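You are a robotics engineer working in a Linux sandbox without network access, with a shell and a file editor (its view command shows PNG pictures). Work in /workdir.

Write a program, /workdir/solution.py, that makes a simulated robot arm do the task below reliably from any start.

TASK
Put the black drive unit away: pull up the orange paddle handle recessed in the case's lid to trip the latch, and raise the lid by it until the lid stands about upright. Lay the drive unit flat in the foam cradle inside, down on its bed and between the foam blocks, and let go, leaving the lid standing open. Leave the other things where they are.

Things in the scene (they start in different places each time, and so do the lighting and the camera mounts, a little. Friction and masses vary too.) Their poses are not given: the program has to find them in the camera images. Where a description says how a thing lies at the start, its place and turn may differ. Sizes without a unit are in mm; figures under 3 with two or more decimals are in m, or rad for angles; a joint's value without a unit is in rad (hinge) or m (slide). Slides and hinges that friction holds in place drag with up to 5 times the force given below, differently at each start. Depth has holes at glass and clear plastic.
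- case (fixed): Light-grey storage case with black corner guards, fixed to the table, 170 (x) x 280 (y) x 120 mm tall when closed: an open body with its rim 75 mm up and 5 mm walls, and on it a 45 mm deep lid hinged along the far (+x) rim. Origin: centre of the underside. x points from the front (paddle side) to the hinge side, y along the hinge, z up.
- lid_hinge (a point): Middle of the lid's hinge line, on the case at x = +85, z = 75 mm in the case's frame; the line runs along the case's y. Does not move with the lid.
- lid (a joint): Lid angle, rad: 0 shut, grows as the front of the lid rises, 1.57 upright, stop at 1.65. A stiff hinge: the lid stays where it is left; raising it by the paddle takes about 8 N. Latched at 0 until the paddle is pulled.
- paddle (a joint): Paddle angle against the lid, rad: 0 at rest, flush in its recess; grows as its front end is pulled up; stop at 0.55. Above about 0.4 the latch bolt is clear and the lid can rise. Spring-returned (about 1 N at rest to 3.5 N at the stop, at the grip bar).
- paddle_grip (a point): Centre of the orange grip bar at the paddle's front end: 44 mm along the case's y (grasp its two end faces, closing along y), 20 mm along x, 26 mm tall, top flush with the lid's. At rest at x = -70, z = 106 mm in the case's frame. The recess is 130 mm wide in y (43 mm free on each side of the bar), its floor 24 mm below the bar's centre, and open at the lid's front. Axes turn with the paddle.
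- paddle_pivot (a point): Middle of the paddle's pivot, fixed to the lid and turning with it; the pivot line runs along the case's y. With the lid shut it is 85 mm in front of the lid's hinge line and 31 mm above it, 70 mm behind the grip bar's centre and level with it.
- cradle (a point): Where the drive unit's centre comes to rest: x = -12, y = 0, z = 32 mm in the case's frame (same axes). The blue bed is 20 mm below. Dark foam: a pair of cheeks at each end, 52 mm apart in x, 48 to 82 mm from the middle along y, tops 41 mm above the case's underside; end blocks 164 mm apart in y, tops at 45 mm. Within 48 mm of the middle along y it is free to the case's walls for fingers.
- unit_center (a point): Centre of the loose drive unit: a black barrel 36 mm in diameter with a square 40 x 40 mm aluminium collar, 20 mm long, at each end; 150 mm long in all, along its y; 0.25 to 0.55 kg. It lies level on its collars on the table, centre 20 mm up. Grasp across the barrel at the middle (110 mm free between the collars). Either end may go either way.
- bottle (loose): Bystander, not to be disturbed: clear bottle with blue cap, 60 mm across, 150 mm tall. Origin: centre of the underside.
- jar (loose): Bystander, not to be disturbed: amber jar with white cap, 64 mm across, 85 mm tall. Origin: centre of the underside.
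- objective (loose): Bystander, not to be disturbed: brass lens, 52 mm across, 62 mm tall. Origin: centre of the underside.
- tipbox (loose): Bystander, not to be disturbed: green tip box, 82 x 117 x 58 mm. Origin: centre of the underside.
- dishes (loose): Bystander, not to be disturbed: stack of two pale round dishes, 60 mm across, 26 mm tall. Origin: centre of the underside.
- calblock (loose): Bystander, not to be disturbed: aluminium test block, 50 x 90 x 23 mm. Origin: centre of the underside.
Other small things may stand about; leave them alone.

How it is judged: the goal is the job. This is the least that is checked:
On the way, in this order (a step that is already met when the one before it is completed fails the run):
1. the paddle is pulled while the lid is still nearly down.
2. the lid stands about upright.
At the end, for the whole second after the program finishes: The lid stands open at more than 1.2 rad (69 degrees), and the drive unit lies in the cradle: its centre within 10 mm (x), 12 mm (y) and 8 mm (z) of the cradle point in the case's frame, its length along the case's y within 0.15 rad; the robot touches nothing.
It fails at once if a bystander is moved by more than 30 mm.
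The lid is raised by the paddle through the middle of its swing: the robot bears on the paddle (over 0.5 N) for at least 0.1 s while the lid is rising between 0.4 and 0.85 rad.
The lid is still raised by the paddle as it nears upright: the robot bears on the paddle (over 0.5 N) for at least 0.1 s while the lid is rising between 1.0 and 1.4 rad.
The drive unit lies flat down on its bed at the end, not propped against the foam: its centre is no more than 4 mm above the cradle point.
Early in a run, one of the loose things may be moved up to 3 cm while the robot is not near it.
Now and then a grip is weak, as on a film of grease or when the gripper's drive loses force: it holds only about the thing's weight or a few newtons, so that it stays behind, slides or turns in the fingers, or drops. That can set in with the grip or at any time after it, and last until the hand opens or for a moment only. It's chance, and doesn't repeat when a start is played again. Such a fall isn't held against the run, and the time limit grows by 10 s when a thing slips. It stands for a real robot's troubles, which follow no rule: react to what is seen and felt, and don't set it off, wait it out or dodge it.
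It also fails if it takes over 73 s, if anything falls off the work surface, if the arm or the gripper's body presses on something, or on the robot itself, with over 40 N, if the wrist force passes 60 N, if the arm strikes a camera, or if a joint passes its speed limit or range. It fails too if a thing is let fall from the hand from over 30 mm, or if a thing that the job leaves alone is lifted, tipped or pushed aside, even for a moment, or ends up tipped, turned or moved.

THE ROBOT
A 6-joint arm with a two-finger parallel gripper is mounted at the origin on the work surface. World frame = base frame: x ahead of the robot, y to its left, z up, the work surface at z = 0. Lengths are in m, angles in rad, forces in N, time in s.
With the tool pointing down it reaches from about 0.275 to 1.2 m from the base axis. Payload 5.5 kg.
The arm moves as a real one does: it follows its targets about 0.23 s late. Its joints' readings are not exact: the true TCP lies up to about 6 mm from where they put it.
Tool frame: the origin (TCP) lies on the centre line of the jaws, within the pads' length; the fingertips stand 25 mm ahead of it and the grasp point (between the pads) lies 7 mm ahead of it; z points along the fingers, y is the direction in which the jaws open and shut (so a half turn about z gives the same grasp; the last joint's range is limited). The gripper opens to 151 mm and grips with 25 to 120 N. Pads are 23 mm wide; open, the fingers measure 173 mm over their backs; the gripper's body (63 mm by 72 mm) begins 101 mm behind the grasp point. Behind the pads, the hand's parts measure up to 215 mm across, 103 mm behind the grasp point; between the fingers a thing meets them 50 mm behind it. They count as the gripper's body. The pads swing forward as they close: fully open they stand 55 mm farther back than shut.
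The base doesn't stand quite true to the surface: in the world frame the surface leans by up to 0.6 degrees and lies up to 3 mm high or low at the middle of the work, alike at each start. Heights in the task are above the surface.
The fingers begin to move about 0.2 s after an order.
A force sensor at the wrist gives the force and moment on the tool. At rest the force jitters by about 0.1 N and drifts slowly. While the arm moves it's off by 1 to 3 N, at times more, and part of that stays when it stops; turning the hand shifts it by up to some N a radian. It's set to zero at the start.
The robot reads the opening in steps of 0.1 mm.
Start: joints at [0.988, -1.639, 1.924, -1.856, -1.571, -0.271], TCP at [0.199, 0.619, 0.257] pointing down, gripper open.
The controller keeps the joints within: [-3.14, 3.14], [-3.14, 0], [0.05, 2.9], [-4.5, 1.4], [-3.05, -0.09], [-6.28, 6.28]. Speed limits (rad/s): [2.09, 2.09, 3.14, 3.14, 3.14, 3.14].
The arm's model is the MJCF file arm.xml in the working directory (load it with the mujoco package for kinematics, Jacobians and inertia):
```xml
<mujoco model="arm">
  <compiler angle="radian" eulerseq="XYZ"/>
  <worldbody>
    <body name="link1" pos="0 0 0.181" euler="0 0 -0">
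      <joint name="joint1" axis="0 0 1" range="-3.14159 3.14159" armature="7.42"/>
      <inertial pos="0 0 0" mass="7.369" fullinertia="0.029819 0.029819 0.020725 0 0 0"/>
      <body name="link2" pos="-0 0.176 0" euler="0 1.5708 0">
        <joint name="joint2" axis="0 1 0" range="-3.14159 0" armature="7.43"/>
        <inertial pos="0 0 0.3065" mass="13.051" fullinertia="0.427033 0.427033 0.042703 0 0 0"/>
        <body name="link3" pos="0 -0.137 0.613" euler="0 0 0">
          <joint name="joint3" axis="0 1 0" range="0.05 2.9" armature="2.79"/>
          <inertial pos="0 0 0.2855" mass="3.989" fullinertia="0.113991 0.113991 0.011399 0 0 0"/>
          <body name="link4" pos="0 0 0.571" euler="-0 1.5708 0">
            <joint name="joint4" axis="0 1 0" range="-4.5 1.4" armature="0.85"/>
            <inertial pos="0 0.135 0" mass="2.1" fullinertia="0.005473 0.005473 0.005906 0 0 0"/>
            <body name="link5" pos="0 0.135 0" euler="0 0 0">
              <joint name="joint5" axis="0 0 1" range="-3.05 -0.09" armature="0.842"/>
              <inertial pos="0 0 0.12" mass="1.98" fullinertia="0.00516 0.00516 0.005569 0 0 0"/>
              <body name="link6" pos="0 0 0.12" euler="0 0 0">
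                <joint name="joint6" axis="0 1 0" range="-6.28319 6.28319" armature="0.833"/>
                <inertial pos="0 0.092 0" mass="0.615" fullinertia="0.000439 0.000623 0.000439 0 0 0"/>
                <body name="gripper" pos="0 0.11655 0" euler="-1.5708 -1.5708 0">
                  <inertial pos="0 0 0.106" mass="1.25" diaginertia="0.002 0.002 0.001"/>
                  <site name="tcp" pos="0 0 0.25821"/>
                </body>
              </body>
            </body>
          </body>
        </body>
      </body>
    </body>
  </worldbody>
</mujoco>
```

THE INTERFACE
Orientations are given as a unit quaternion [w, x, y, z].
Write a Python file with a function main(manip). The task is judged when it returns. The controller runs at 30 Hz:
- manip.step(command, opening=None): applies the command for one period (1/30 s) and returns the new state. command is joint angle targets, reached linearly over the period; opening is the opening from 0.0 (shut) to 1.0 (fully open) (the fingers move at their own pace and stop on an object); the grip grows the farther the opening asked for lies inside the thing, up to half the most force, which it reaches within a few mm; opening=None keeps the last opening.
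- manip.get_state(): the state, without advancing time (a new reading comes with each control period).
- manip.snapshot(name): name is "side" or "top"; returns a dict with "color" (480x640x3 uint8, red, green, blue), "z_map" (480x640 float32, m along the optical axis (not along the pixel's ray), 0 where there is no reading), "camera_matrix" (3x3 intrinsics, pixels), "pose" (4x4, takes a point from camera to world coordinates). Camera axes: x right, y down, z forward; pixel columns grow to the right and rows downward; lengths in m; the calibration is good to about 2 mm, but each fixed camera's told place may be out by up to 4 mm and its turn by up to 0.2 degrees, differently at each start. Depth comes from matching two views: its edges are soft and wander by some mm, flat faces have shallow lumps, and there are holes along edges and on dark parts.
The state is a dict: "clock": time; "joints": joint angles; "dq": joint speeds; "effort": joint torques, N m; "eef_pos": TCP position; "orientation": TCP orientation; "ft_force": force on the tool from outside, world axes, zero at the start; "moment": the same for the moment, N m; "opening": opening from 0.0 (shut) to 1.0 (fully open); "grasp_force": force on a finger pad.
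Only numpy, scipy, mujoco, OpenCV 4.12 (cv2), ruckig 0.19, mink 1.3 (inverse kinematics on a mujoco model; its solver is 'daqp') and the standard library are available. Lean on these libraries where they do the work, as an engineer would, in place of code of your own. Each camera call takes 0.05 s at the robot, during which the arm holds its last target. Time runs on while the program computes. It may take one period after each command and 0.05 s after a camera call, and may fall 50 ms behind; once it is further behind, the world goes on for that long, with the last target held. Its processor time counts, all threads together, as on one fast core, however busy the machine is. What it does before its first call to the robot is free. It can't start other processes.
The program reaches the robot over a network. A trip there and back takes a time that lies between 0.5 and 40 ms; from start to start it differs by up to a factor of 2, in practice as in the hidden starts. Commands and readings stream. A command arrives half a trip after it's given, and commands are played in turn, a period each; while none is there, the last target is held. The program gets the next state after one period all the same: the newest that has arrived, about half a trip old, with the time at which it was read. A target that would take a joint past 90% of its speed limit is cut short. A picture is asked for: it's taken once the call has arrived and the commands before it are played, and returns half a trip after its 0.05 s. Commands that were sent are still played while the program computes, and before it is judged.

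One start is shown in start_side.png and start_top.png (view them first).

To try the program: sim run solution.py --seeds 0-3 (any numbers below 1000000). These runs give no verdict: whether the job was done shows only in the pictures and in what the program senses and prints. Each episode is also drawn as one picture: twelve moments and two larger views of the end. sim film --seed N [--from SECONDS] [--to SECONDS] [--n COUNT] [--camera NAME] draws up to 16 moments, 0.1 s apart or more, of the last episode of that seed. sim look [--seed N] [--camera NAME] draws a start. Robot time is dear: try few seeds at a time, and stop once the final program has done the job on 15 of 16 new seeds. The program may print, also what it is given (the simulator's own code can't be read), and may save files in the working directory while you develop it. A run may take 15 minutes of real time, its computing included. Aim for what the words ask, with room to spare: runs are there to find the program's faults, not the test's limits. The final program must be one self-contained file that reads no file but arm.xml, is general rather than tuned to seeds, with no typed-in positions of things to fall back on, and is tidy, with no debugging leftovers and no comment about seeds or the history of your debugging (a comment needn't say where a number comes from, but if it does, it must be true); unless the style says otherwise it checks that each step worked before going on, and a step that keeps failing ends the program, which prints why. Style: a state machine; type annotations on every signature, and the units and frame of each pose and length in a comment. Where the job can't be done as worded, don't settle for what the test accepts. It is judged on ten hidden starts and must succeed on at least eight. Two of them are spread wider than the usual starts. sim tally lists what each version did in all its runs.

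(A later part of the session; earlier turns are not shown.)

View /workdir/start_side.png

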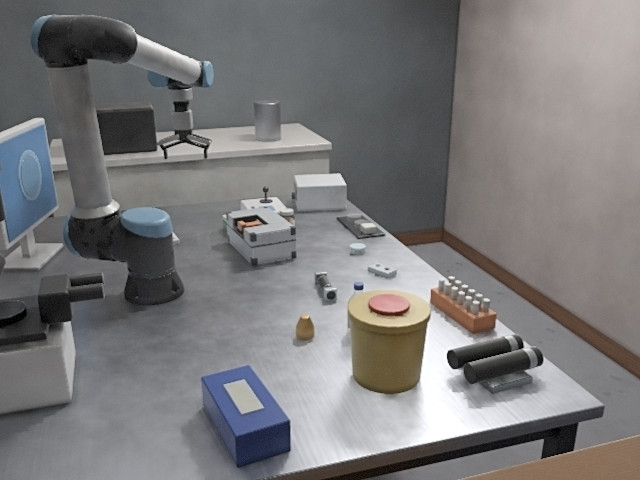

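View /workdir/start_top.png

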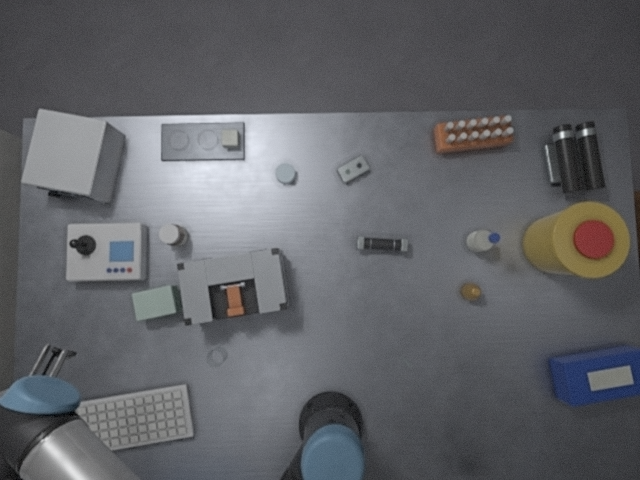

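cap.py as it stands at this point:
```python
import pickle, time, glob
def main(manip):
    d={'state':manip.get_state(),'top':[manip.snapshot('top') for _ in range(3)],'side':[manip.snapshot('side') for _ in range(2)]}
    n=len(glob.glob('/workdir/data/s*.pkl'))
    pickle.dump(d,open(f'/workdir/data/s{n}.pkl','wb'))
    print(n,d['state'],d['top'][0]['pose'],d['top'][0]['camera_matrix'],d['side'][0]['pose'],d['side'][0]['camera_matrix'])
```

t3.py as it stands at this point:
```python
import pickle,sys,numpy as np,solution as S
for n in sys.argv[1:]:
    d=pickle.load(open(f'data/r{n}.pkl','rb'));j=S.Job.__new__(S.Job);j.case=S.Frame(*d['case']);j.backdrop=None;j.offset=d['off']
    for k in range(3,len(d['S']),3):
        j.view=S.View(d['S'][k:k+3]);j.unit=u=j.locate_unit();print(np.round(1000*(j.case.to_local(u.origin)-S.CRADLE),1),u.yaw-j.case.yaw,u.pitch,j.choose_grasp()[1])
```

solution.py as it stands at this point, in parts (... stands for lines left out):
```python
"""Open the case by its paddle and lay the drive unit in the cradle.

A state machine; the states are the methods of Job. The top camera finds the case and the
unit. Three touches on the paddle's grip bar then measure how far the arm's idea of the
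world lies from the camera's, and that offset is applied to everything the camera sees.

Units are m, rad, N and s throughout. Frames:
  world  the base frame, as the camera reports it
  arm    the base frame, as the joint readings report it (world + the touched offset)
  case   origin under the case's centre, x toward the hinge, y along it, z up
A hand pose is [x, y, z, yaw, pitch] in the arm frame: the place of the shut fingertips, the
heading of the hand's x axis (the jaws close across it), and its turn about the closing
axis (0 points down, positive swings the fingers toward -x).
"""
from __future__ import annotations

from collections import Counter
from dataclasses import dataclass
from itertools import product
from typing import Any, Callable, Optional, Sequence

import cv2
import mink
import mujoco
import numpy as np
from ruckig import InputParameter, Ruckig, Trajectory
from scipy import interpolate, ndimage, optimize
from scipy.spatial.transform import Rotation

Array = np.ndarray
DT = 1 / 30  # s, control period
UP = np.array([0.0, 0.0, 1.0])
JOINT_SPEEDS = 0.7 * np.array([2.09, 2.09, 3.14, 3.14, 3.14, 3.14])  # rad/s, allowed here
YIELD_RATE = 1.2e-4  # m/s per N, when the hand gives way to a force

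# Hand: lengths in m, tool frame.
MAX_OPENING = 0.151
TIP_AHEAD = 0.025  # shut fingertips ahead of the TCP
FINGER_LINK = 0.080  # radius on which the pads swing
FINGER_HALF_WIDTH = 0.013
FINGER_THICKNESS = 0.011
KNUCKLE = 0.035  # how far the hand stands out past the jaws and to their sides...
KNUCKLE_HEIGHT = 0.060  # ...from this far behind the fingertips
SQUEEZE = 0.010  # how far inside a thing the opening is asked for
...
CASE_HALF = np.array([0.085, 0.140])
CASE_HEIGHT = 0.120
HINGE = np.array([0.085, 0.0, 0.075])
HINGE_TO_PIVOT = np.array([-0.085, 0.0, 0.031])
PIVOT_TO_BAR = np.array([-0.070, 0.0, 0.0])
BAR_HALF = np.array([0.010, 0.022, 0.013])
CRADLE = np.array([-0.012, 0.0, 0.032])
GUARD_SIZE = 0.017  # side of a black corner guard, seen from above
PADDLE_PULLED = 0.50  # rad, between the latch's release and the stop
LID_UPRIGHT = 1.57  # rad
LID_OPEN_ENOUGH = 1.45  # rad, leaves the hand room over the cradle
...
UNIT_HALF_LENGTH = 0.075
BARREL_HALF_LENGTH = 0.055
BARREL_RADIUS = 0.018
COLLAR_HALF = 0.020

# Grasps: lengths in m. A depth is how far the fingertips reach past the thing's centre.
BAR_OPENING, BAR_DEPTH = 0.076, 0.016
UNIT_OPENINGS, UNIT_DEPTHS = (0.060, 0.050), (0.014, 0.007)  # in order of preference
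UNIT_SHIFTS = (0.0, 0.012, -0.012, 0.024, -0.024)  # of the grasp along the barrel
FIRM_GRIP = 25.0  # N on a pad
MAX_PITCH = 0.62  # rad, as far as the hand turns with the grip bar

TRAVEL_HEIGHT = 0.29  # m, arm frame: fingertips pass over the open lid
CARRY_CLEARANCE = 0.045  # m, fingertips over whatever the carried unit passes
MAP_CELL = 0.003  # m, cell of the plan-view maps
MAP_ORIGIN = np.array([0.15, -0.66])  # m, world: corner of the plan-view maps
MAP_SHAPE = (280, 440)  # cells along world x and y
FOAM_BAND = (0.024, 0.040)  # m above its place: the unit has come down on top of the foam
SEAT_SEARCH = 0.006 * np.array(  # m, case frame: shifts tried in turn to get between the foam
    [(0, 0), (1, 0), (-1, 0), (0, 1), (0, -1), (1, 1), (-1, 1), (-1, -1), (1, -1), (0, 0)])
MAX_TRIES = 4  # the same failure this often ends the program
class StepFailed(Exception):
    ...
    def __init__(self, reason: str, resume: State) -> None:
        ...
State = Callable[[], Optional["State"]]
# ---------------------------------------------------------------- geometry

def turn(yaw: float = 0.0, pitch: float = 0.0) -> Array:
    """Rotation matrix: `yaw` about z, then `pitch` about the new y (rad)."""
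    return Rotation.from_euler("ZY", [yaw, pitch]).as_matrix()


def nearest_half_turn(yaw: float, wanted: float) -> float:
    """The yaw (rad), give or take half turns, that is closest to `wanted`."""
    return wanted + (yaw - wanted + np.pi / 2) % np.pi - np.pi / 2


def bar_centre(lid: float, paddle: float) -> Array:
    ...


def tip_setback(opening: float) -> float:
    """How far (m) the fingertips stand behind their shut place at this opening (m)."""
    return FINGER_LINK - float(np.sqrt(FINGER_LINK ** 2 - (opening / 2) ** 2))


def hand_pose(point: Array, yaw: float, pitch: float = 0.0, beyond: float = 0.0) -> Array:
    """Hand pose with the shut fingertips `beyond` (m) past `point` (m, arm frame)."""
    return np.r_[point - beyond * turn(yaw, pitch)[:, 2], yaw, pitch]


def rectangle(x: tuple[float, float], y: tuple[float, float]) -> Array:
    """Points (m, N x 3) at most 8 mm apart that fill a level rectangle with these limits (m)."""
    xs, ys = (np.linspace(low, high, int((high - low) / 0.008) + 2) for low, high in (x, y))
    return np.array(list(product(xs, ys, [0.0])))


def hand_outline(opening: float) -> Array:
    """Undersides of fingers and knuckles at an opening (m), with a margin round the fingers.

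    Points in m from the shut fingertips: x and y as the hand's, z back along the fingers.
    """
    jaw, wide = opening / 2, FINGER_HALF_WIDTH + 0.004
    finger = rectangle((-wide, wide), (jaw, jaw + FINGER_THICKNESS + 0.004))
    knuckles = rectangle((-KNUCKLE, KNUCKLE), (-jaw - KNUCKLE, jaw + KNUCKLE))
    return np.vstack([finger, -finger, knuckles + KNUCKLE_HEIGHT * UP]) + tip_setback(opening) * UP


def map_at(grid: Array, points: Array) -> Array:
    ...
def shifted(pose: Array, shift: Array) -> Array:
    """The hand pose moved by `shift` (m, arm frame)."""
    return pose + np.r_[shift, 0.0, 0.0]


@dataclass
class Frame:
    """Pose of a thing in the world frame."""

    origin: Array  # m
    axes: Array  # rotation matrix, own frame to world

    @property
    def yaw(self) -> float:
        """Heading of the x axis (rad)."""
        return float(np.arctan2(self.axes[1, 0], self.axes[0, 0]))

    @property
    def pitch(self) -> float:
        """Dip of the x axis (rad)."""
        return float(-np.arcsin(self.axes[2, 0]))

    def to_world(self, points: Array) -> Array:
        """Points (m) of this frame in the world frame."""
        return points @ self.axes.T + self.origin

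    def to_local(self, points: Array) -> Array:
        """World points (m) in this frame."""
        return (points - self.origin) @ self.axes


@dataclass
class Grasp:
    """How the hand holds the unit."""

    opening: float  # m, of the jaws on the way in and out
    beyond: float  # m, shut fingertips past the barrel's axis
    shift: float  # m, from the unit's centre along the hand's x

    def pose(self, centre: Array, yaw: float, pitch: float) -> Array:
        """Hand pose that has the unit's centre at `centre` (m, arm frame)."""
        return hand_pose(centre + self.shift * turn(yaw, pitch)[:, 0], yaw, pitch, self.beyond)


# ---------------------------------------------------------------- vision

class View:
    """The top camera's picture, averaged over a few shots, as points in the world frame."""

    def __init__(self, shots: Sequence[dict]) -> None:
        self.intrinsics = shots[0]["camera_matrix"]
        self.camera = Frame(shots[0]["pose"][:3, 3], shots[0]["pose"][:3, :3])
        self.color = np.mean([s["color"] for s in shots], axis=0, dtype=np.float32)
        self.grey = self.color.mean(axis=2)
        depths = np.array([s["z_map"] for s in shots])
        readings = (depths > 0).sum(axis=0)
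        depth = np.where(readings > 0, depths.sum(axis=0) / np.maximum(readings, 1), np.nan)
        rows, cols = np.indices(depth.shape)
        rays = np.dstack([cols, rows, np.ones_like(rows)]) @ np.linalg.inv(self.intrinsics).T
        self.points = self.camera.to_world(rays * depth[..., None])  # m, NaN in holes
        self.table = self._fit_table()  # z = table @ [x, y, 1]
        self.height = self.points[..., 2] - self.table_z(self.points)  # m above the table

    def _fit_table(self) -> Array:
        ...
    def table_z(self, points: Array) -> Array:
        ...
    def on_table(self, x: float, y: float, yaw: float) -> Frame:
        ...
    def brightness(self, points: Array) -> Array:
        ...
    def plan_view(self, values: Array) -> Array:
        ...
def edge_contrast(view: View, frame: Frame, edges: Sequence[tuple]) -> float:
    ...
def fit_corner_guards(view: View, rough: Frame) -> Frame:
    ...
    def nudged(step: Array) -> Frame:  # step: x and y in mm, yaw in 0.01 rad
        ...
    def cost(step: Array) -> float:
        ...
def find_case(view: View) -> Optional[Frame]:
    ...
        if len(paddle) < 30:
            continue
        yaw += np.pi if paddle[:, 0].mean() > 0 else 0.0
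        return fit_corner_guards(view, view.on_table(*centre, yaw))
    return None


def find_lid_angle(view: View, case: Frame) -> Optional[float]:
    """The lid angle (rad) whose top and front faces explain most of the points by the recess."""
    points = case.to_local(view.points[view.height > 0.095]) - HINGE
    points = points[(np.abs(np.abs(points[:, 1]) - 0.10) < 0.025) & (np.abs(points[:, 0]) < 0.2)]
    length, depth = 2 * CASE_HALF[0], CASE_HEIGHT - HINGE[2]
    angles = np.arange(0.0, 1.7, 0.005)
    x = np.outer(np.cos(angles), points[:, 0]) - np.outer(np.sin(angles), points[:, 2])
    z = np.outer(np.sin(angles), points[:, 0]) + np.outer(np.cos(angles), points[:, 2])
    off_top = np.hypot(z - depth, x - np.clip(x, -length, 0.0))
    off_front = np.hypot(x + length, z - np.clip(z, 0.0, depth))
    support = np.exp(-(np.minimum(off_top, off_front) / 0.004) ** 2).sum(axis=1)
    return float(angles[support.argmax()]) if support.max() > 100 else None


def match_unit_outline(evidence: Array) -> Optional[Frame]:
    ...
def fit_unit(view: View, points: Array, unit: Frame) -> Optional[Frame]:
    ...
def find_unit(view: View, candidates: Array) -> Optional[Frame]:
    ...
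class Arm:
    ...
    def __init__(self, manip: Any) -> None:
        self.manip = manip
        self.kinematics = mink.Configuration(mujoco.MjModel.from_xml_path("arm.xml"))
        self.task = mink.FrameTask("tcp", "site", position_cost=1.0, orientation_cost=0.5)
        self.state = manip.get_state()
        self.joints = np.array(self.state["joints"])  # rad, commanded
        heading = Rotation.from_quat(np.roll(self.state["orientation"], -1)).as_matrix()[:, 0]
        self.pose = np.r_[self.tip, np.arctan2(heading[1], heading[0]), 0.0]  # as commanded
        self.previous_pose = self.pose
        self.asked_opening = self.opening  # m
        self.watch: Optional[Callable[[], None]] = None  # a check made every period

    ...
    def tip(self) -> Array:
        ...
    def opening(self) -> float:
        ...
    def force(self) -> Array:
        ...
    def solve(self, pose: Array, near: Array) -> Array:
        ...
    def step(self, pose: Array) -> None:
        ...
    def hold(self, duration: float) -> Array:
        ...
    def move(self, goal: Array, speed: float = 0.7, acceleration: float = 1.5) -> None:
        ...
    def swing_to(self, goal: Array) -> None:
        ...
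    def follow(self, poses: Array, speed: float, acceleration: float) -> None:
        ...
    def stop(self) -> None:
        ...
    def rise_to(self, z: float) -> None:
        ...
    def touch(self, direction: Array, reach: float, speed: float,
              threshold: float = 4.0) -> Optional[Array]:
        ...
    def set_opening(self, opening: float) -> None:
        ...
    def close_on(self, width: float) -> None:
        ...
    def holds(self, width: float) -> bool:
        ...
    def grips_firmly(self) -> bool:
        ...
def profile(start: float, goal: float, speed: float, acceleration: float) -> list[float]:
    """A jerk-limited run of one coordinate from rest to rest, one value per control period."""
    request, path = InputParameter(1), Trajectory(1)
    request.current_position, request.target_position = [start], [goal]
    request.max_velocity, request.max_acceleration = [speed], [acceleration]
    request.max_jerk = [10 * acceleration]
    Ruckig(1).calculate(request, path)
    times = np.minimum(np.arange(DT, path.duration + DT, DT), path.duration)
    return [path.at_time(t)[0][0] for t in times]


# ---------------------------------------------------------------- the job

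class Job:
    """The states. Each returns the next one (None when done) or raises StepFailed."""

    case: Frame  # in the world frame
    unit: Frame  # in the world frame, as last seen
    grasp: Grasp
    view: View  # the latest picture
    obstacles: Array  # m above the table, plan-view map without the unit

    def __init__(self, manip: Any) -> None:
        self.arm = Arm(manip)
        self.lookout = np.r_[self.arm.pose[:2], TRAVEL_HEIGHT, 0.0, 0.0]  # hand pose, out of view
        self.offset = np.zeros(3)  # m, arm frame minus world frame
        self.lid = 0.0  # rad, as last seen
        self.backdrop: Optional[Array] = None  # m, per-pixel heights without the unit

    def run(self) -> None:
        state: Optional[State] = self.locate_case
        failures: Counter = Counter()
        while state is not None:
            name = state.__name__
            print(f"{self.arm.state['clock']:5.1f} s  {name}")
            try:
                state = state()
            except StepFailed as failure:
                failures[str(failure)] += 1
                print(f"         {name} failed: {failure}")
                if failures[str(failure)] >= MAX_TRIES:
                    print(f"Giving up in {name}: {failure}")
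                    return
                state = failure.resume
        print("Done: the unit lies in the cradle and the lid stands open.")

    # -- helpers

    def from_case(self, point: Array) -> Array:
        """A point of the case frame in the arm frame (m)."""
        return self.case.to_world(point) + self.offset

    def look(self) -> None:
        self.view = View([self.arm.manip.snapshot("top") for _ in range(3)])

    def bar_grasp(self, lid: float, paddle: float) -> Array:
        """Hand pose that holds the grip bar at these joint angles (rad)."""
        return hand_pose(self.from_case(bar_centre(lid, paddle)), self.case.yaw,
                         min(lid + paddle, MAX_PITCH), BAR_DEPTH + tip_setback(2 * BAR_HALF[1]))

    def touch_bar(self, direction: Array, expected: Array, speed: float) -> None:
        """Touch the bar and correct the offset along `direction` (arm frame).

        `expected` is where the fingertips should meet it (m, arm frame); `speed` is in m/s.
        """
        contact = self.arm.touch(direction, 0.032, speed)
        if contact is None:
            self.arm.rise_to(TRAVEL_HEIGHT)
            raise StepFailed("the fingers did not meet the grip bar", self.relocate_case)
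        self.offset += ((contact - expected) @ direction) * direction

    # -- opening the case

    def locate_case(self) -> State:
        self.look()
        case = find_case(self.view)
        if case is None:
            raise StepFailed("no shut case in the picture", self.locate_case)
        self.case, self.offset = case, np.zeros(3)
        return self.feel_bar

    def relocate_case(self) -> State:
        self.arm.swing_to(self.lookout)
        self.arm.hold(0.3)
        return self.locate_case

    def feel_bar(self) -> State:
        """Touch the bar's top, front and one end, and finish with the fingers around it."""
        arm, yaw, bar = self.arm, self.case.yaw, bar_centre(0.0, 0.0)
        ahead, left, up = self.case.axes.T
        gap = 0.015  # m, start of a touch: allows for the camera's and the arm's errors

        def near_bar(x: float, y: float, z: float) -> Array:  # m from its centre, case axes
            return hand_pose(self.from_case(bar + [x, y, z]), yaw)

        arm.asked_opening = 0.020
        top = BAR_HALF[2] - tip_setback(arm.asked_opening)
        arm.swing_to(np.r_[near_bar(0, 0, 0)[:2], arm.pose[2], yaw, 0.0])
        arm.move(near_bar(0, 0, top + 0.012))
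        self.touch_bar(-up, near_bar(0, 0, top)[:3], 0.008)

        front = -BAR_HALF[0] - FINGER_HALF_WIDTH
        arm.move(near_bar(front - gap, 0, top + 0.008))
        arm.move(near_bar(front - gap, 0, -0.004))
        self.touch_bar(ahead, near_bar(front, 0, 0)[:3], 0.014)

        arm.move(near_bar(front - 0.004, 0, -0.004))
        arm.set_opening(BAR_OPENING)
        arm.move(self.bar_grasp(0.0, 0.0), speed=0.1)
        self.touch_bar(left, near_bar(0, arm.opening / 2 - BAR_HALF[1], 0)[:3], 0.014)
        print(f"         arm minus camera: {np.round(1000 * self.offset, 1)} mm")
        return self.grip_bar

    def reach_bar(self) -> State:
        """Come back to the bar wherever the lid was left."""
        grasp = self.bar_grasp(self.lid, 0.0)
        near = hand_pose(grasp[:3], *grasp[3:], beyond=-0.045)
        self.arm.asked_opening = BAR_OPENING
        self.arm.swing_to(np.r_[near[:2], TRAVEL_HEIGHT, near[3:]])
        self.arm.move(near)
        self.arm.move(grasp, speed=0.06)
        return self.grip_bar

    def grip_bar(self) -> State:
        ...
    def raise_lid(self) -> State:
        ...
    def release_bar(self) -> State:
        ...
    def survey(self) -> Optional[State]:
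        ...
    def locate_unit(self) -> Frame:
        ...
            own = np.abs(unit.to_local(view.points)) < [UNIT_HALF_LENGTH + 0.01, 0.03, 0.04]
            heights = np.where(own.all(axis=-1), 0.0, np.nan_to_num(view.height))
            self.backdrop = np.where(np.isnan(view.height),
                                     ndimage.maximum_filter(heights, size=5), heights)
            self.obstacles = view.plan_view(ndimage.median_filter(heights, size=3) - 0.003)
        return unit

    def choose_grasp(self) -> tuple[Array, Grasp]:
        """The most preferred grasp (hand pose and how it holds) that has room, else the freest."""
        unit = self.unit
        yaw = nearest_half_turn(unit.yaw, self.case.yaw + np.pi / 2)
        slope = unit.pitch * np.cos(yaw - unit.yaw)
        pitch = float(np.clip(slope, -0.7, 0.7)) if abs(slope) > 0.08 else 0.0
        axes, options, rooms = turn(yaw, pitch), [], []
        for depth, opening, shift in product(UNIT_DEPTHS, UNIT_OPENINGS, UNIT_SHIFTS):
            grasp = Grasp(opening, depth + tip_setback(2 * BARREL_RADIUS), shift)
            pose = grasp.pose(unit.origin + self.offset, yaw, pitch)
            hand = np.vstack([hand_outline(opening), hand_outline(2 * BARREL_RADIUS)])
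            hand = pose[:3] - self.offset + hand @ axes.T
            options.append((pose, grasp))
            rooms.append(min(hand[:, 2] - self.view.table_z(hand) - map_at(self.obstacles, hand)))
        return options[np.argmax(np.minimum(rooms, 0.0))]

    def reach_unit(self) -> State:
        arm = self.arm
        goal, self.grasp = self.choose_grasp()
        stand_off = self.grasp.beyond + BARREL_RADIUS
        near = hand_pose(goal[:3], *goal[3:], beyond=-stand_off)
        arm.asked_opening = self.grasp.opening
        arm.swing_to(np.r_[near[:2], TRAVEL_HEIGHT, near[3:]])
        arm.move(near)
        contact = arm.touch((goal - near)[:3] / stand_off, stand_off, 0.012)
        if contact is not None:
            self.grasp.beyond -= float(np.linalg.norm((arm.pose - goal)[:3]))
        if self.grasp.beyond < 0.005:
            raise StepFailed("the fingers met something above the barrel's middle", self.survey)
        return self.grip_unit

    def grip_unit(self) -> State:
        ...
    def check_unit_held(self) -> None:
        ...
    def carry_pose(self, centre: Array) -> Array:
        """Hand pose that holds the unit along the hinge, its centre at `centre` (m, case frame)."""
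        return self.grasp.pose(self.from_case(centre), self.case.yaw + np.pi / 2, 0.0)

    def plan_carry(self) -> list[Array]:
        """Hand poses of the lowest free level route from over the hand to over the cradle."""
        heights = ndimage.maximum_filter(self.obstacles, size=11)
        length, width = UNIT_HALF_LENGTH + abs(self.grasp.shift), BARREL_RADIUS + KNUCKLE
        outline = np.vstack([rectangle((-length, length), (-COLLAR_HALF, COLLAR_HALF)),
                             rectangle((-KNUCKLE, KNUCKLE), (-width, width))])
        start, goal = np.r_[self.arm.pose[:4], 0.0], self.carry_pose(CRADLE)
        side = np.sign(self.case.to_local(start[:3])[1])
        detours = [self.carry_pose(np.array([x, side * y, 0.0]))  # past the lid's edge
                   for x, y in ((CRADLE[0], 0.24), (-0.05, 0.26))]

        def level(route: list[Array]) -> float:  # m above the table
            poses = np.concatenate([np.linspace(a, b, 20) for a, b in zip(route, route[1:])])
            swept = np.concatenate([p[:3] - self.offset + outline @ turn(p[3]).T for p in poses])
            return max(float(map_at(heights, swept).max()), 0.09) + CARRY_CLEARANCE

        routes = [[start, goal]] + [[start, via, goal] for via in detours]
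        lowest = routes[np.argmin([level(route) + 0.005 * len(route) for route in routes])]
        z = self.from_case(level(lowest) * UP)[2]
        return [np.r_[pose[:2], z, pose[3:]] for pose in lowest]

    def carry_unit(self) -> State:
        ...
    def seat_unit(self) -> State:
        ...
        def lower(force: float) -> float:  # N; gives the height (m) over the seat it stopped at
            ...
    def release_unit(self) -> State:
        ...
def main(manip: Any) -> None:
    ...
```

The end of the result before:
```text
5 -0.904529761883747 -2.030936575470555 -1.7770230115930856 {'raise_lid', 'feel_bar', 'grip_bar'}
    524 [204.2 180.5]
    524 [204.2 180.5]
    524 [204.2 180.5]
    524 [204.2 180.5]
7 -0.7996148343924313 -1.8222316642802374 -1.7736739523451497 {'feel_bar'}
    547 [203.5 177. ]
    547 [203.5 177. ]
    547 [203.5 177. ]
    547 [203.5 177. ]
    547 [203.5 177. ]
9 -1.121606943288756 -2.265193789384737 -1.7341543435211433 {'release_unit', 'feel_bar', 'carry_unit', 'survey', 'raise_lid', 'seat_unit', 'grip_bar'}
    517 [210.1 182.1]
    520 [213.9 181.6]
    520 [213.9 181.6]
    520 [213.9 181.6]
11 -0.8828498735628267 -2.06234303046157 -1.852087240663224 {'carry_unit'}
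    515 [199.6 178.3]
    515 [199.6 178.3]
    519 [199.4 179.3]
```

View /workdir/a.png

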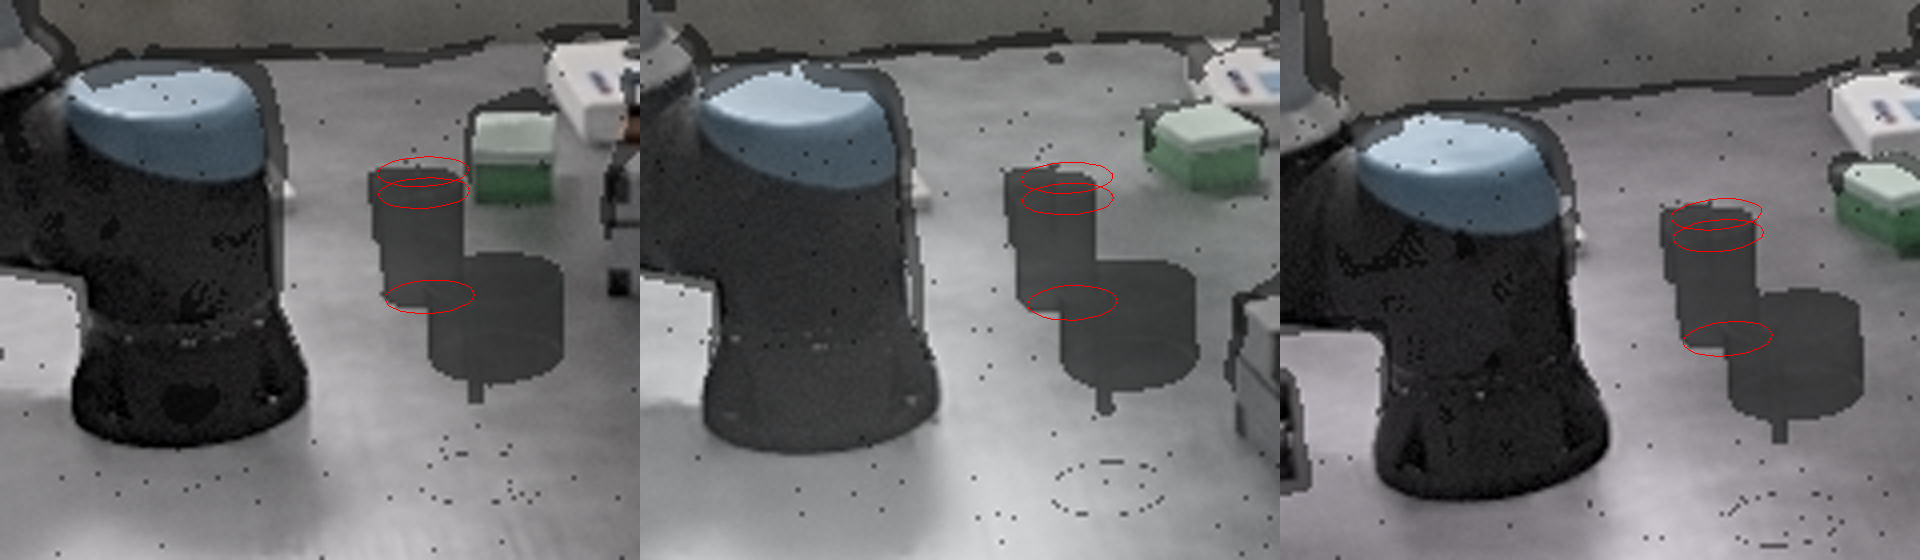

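```bash
cd /workdir; cp solution.py v5.py; python - <<'E'
s=open('solution.py').read()
def R(a,b,n=1):
    global s
    assert s.count(a)>=1,a
    s=s.replace(a,b)
def B(a,b,new):
    global s
    i=s.index(a);j=s.index(b,i);s=s[:i]+new+s[j:]
B("A hand pose is",'"""\nfrom __f','''A hand pose is [x, y, z, yaw, pitch, roll] in the arm frame: the place of the shut fingertips
and the turn of the hand's axes (y the closing axis, z back along the fingers; all angles 0
points the fingers down). The hand is upright unless the base would then turn so far to the
right that the shoulder sweeps over glassware; then it leans, which lets the base turn less.
''')
R("# Hand: lengths","""# Arm: lengths in m.
WRIST_BEHIND = 0.400  # wrist centre behind the shut fingertips
WRIST_ASIDE = 0.174  # wrist centre to the left of the plane the arm swings in
WRIST_MIN_RADIUS = 0.33  # from the base axis, for a leaning hand
SHOULDER_REACH = 0.26  # of the shoulder housing's underside, from the base axis...
SHOULDER_HEIGHT = 0.11  # ...at this height, world frame

# Hand: lengths""")
R("(0.014, 0.007)","(0.014, 0.010, 0.007)")
R("MAX_PITCH = 0.62  # rad, as far as the hand turns with the grip bar\n","""BAR_FOLLOW = 0.62  # rad, as far as the hand turns with the grip bar
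BAR_LEANS = np.linspace(0.0, 0.5, 11)  # rad, pitch of the hand at the shut lid
UNIT_LEANS = list(product(np.linspace(-0.48, 0.48, 13), (0.0, -0.08, -0.16, -0.24)))  # rad, pitch
# and roll against the unit; a positive roll would lean the hand into the open lid
""")
B("def turn(","def nearest_half_turn",'''def turn(yaw: float = 0.0, pitch: float = 0.0, roll: float = 0.0) -> Array:
    """Rotation matrix: `yaw` about z, `pitch` about the new y, `roll` about the new x (rad)."""
    return Rotation.from_euler("ZYX", [yaw, pitch, roll]).as_matrix()


''')
B("def hand_pose(","def rectangle",'''def hand_pose(point: Array, yaw: float, pitch: float = 0.0, roll: float = 0.0,
              beyond: float = 0.0) -> Array:
    """Hand pose with the shut fingertips `beyond` (m) past `point` (m, arm frame)."""
    return np.r_[point - beyond * turn(yaw, pitch, roll)[:, 2], yaw, pitch, roll]


def wrist_place(poses: Array) -> tuple[Array, Array]:
    """For hand poses: the base joint's angle (rad) and the wrist's distance (m) from its axis."""
    back = Rotation.from_euler("ZYX", poses[..., 3:]).apply(WRIST_BEHIND * UP)
    x, y = (poses[..., :3] + back).T[:2]
    radius = np.hypot(x, y)
    return np.arctan2(y, x) - np.arcsin(np.minimum(WRIST_ASIDE / radius, 1.0)), radius


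''')
R('''    return np.vstack([finger, -finger, knuckles + KNUCKLE_HEIGHT * UP]) + tip_setback(opening) * UP''','''    layers = [knuckles + (KNUCKLE_HEIGHT + rise) * UP for rise in (0.0, 0.06, 0.12, 0.18)]
    return np.vstack([finger, -finger, *layers]) + tip_setback(opening) * UP''')
R('"""Undersides of fingers and knuckles at an opening (m), with a margin round the fingers.','"""Fingertips, with a margin, and slices through the hand behind them at an opening (m).')
R("np.r_[shift, 0.0, 0.0]","np.r_[shift, 0.0, 0.0, 0.0]")
B("    opening: float  # m, of the jaws","# ---------------------------------------------------------------- vision",'''    pitch: float  # rad, of the hand against the unit
    roll: float  # rad, of the hand round the barrel
    opening: float = UNIT_OPENINGS[0]  # m, of the jaws on the way in and out
    beyond: float = 0.0  # m, shut fingertips past the barrel's axis
    shift: float = 0.0  # m, from the unit's centre along its length

    def pose(self, centre: Array, yaw: float, slope: float = 0.0) -> Array:
        """Hand pose that has the unit at `centre` (m, arm frame), `yaw` and `slope` (rad)."""
        return hand_pose(centre + self.shift * turn(yaw, slope)[:, 0],
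                         yaw, slope + self.pitch, self.roll, self.beyond)


''')
R('''        self.points = self.camera.to_world(rays * depth[..., None])  # m, NaN in holes
''','''        self.rays = rays @ self.camera.axes.T  # per pixel, world frame
        self.points = self.camera.origin + self.rays * depth[..., None]  # m, NaN in holes
''')
R("def find_lid_angle(",'''def find_base_limit(view: View) -> float:
    """How far right (rad) the base may turn before the shoulder sweeps over glass.

    Glass gives no depth, so any sizeable hole there is taken to be tall enough to be hit.
    """
    labels, _ = ndimage.label(np.isnan(view.height))
    rays = view.rays[(labels > 0) & (np.bincount(labels.ravel())[labels] > 100)]
    x, y, _ = (view.camera.origin + rays * (SHOULDER_HEIGHT - view.camera.origin[2]) / rays[:, 2:]).T
    base, radius = np.arctan2(y, x) - np.pi / 2, np.hypot(x, y)
    in_the_way = (radius > WRIST_ASIDE) & (radius < SHOULDER_REACH) & (base < -0.4)
    return float(base[in_the_way].max(initial=-np.pi)) + 0.02


def find_lid_angle(''')
R("heading[0]), 0.0]  #","heading[0]), 0.0, 0.0]  #")
R("TRAVEL_HEIGHT, 0.0, 0.0]  # hand pose, out of view","TRAVEL_HEIGHT, 0, 0, 0]  # hand pose, out of view")
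R('''        self.lid = 0.0  # rad, as last seen
''','''        self.lid = 0.0  # rad, as last seen
        self.base_limit = -np.pi  # rad, the base joint should stay above it
        self.bar_lean = 0.0  # rad, pitch of the hand at the shut lid
''')
B("        return hand_pose(self.from_case(bar_centre(lid, paddle))","    def touch_bar",'''        pitch = np.interp(lid + paddle, [0.0, BAR_FOLLOW, LID_UPRIGHT + PADDLE_PULLED],
                          [self.bar_lean, self.bar_lean + BAR_FOLLOW, BAR_FOLLOW])
        return hand_pose(self.from_case(bar_centre(lid, paddle)), self.case.yaw, pitch,
                         beyond=BAR_DEPTH + tip_setback(2 * BAR_HALF[1]))

    def finger_edge_at(self, point: Array, beyond: float = 0.0) -> Array:
        """Hand pose that has `point` (m, case frame) on the side of the fingers facing the hinge.

        The fingertips reach `beyond` (m) past it.
        """
        side = FINGER_HALF_WIDTH * turn(self.case.yaw, self.bar_lean)[:, 0]
        return hand_pose(self.from_case(point) - side, self.case.yaw, self.bar_lean,
                         beyond=beyond + tip_setback(self.arm.asked_opening))

''')
B("    def touch_bar","    # -- opening the case",'''    def touch_case(self, direction: Array, expected: Array, speed: float) -> None:
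        """Touch at `speed` (m/s) and correct the offset along `direction` (arm frame).

        `expected` is the hand pose in which the contact should come.
        """
        contact = self.arm.touch(direction, 0.032, speed)
        if contact is None:
            self.arm.rise_to(TRAVEL_HEIGHT)
            raise StepFailed("the fingers did not meet the case", self.relocate_case)
        self.offset += ((contact - expected[:3]) @ direction) * direction

''')
R('''        self.case, self.offset = case, np.zeros(3)
        return self.feel_bar''','''        self.case, self.offset = case, np.zeros(3)
        self.base_limit = find_base_limit(self.view)
        before_bar = case.to_world(bar_centre(0.0, 0.0) - [0.045, 0.0, 0.0])
        base, _ = wrist_place(np.array([hand_pose(before_bar, case.yaw, p) for p in BAR_LEANS]))
        self.bar_lean = BAR_LEANS[np.argmax(np.minimum(base, self.base_limit))]
        return self.feel_case''')
B("    def feel_bar","    def reach_bar",'''    def feel_case(self) -> State:
        """Touch the lid's top and the bar's front and one end; finish with the bar in the jaws."""
        arm = self.arm
        ahead, left, up = self.case.axes.T
        arm.asked_opening = 0.020

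        on_lid = self.finger_edge_at(np.array([-0.050, 0.095, CASE_HEIGHT]))
        arm.swing_to(np.r_[on_lid[:2], arm.pose[2], on_lid[3:]])
        arm.move(shifted(on_lid, 0.012 * up))
        self.touch_case(-up, on_lid, 0.007)

        front_edge = bar_centre(0.0, 0.0) + BAR_HALF * [-1, 0, 1]
        at_front = self.finger_edge_at(front_edge, beyond=0.016)
        arm.move(shifted(arm.pose, 0.008 * up))
        arm.move(shifted(at_front, 0.028 * up - 0.015 * ahead))
        arm.move(shifted(at_front, -0.015 * ahead))
        self.touch_case(ahead, at_front, 0.013)

        arm.move(shifted(arm.pose, -0.002 * ahead))
        arm.set_opening(BAR_OPENING)
        centred = self.bar_grasp(0.0, 0.0)
        arm.move(centred, speed=0.1)
        self.touch_case(left, shifted(centred, (arm.opening / 2 - BAR_HALF[1]) * left), 0.014)
        print(f"         arm minus camera: {np.round(1000 * self.offset, 1)} mm")
        return self.grip_bar

''')
R("Three touches on the paddle's grip bar then measure how far the arm's idea of the\nworld","Three touches on the lid and its grip bar then measure how far the arm's idea of the\nworld")
B("    def choose_grasp","    def reach_unit",'''    def choose_leans(self, centre: Array) -> list[tuple[float, Grasp]]:
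        """Yaws (rad) and leans to try on the unit at `centre` (m, arm frame), the upright last.

        The least leans that keep the base within its limit, or nearest to it, come first.
        """
        seat, seat_yaw = self.from_case(CRADLE), self.case.yaw + np.pi / 2
        nearest = nearest_half_turn(self.unit.yaw, seat_yaw)
        options, costs = [], []
        for yaw, lean in product((nearest, nearest - np.copysign(np.pi, nearest - seat_yaw)),
                                 UNIT_LEANS):
            base, radius = wrist_place(np.linspace([*centre, yaw, *lean],
                                                   [*seat, seat_yaw, *lean], 9))
            if radius.min() > WRIST_MIN_RADIUS:
                options.append((yaw, Grasp(*lean)))
                costs.append(20 * max(self.base_limit - base.min(), 0.0) + abs(lean[0])
                             + 2 * abs(lean[1]) + 0.02 * abs(yaw - seat_yaw))
        return [options[i] for i in np.argsort(costs)[:3]] + [(nearest, Grasp(0.0, 0.0))]

    def choose_grasp(self) -> tuple[Array, Grasp]:
        """The most preferred grasp (hand pose and how it holds) that has room, else the freest."""
        unit, centre = self.unit, self.unit.origin + self.offset
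        options, rooms = [], []
        for (yaw, leaning), depth, opening, shift in product(
                self.choose_leans(centre), UNIT_DEPTHS, UNIT_OPENINGS, UNIT_SHIFTS):
            slope = np.clip(unit.pitch * np.cos(yaw - unit.yaw), -0.7, 0.7)
            grasp = replace(leaning, opening=opening, shift=shift,
                            beyond=depth + tip_setback(2 * BARREL_RADIUS))
            pose = grasp.pose(centre, yaw, slope if abs(slope) > 0.08 else 0.0)
            hand = np.vstack([hand_outline(opening), hand_outline(2 * BARREL_RADIUS)])
            hand = pose[:3] - self.offset + hand @ turn(*pose[3:]).T
            options.append((pose, grasp))
            rooms.append(min(hand[:, 2] - self.view.table_z(hand) - map_at(self.obstacles, hand)))
            if rooms[-1] > 0:
                break
        return options[np.argmax(rooms)]

''')
R("import dataclass","import dataclass, replace")
R("self.case.yaw + np.pi / 2, 0.0)\n","self.case.yaw + np.pi / 2)\n")
B("        length, width = UNIT_HALF_LENGTH + abs","        side = np.sign",'''        grasp, length = self.grasp, UNIT_HALF_LENGTH + abs(self.grasp.shift) + 0.01
        unit = rectangle((-length, length), (-COLLAR_HALF, COLLAR_HALF))
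        hand = hand_outline(2 * BARREL_RADIUS) @ turn(0.0, grasp.pitch, grasp.roll).T
        load = np.vstack([unit, hand])  # m from the fingertips, before the yaw
        start, goal = np.r_[self.arm.pose[:4], grasp.pitch, grasp.roll], self.carry_pose(CRADLE)
''')
B("            swept = np.concatenate([p[:3]","        routes = [[start",'''            swept = np.concatenate([np.r_[p[:2] - self.offset[:2], 0.0] + load @ turn(p[3]).T
                                    for p in poses])
            return max(float(np.max(map_at(heights, swept) - swept[:, 2])), 0.09) + CARRY_CLEARANCE

''')
open('solution.py','w').write(s)
E
awk 'length>100' solution.py; cat > t9.py <<'E'
import numpy as np,solution as S,pickle,time
q0=np.array([0.988,-1.639,1.924,-1.856,-1.571,-0.271])
class M:
    def __init__(s): s.Q=[q0]
    def get_state(s): return dict(joints=q0,eef_pos=np.array([.1994,.6187,.257]),orientation=np.array([0,.80832,.58874,0]),opening=1.)
    def step(s,q,o): s.Q.append(q);return s.get_state()
for n in range(12):
    print(round(S.find_base_limit(S.View(pickle.load(open(f'data/s{n}.pkl','rb'))['top'])),3),end=' ')
print()
for n in (0,1,2,3,4,5,7,9,11,12):
    d=pickle.load(open(f'data/r{n}.pkl','rb'));m=M();j=S.Job(m);a=j.arm
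    m.snapshot=lambda _,it=iter(d['S']):next(it)
    j.locate_case();j.look();j.unit=j.locate_unit();t=time.time();p,j.grasp=j.choose_grasp();t1=time.time()
    a.swing_to(np.r_[p[:2],.29,p[3:]]);a.move(p);t2=time.time();r=j.plan_carry();t3=time.time()
    for x in r+[j.carry_pose(S.CRADLE)]:a.move(x)
    a.rise_to(.29);a.swing_to(j.lookout);Q=np.array(m.Q)
    g=j.grasp;print(n,'lim %.2f barlean %.2f q1min %.2f q6 %.1f'%(j.base_limit,j.bar_lean,Q[:,0].min(),abs(Q[:,5]).max()),np.round([g.pitch,g.roll,g.opening,g.beyond,g.shift,p[3]],3),len(r),r[0][2].round(3),round(t1-t,2),round(t3-t2,2))
E
python t9.py
```

```text
    x, y, _ = (view.camera.origin + rays * (SHOULDER_HEIGHT - view.camera.origin[2]) / rays[:, 2:]).T
-0.748 -0.719 -0.744 -0.751 -0.727 -0.736 -0.732 -0.742 -0.739 -0.761 -0.745 -0.717 
0 lim -0.75 barlean 0.00 q1min -0.60 q6 1.7 [0.    0.    0.06  0.016 0.    0.84 ] 3 0.134 0.01 0.01
1 lim -0.73 barlean 0.00 q1min -0.49 q6 3.0 [0.    0.    0.06  0.016 0.    2.511] 3 0.132 0.01 0.01
2 lim -0.74 barlean 0.05 q1min -0.62 q6 2.3 [0.    0.    0.06  0.016 0.    2.32 ] 2 0.137 0.0 0.01
3 lim -0.72 barlean 0.05 q1min -0.57 q6 3.0 [0.    0.    0.06  0.016 0.    3.094] 3 0.134 0.0 0.01
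4 lim -0.75 barlean 0.00 q1min -0.49 q6 1.8 [0.    0.    0.06  0.016 0.    0.045] 3 0.134 0.0 0.01
5 lim -0.74 barlean 0.35 q1min -0.72 q6 2.4 [0.08  0.    0.06  0.016 0.    2.62 ] 2 0.139 0.0 0.01
7 lim -0.74 barlean 0.20 q1min -0.70 q6 2.8 [0.    0.    0.06  0.016 0.    2.962] 2 0.134 0.0 0.01
9 lim -0.76 barlean 0.50 q1min -0.75 q6 2.5 [0.32  0.    0.06  0.016 0.    1.456] 3 0.137 0.0 0.01
11 lim -0.72 barlean 0.00 q1min -0.70 q6 1.0 [ 0.32   0.     0.06   0.016  0.    -0.07 ] 2 0.135 0.0 0.01
12 lim -0.74 barlean 0.00 q1min -0.48 q6 2.9 [0.    0.    0.06  0.016 0.    2.769] 2 0.137 0.0 0.01
```

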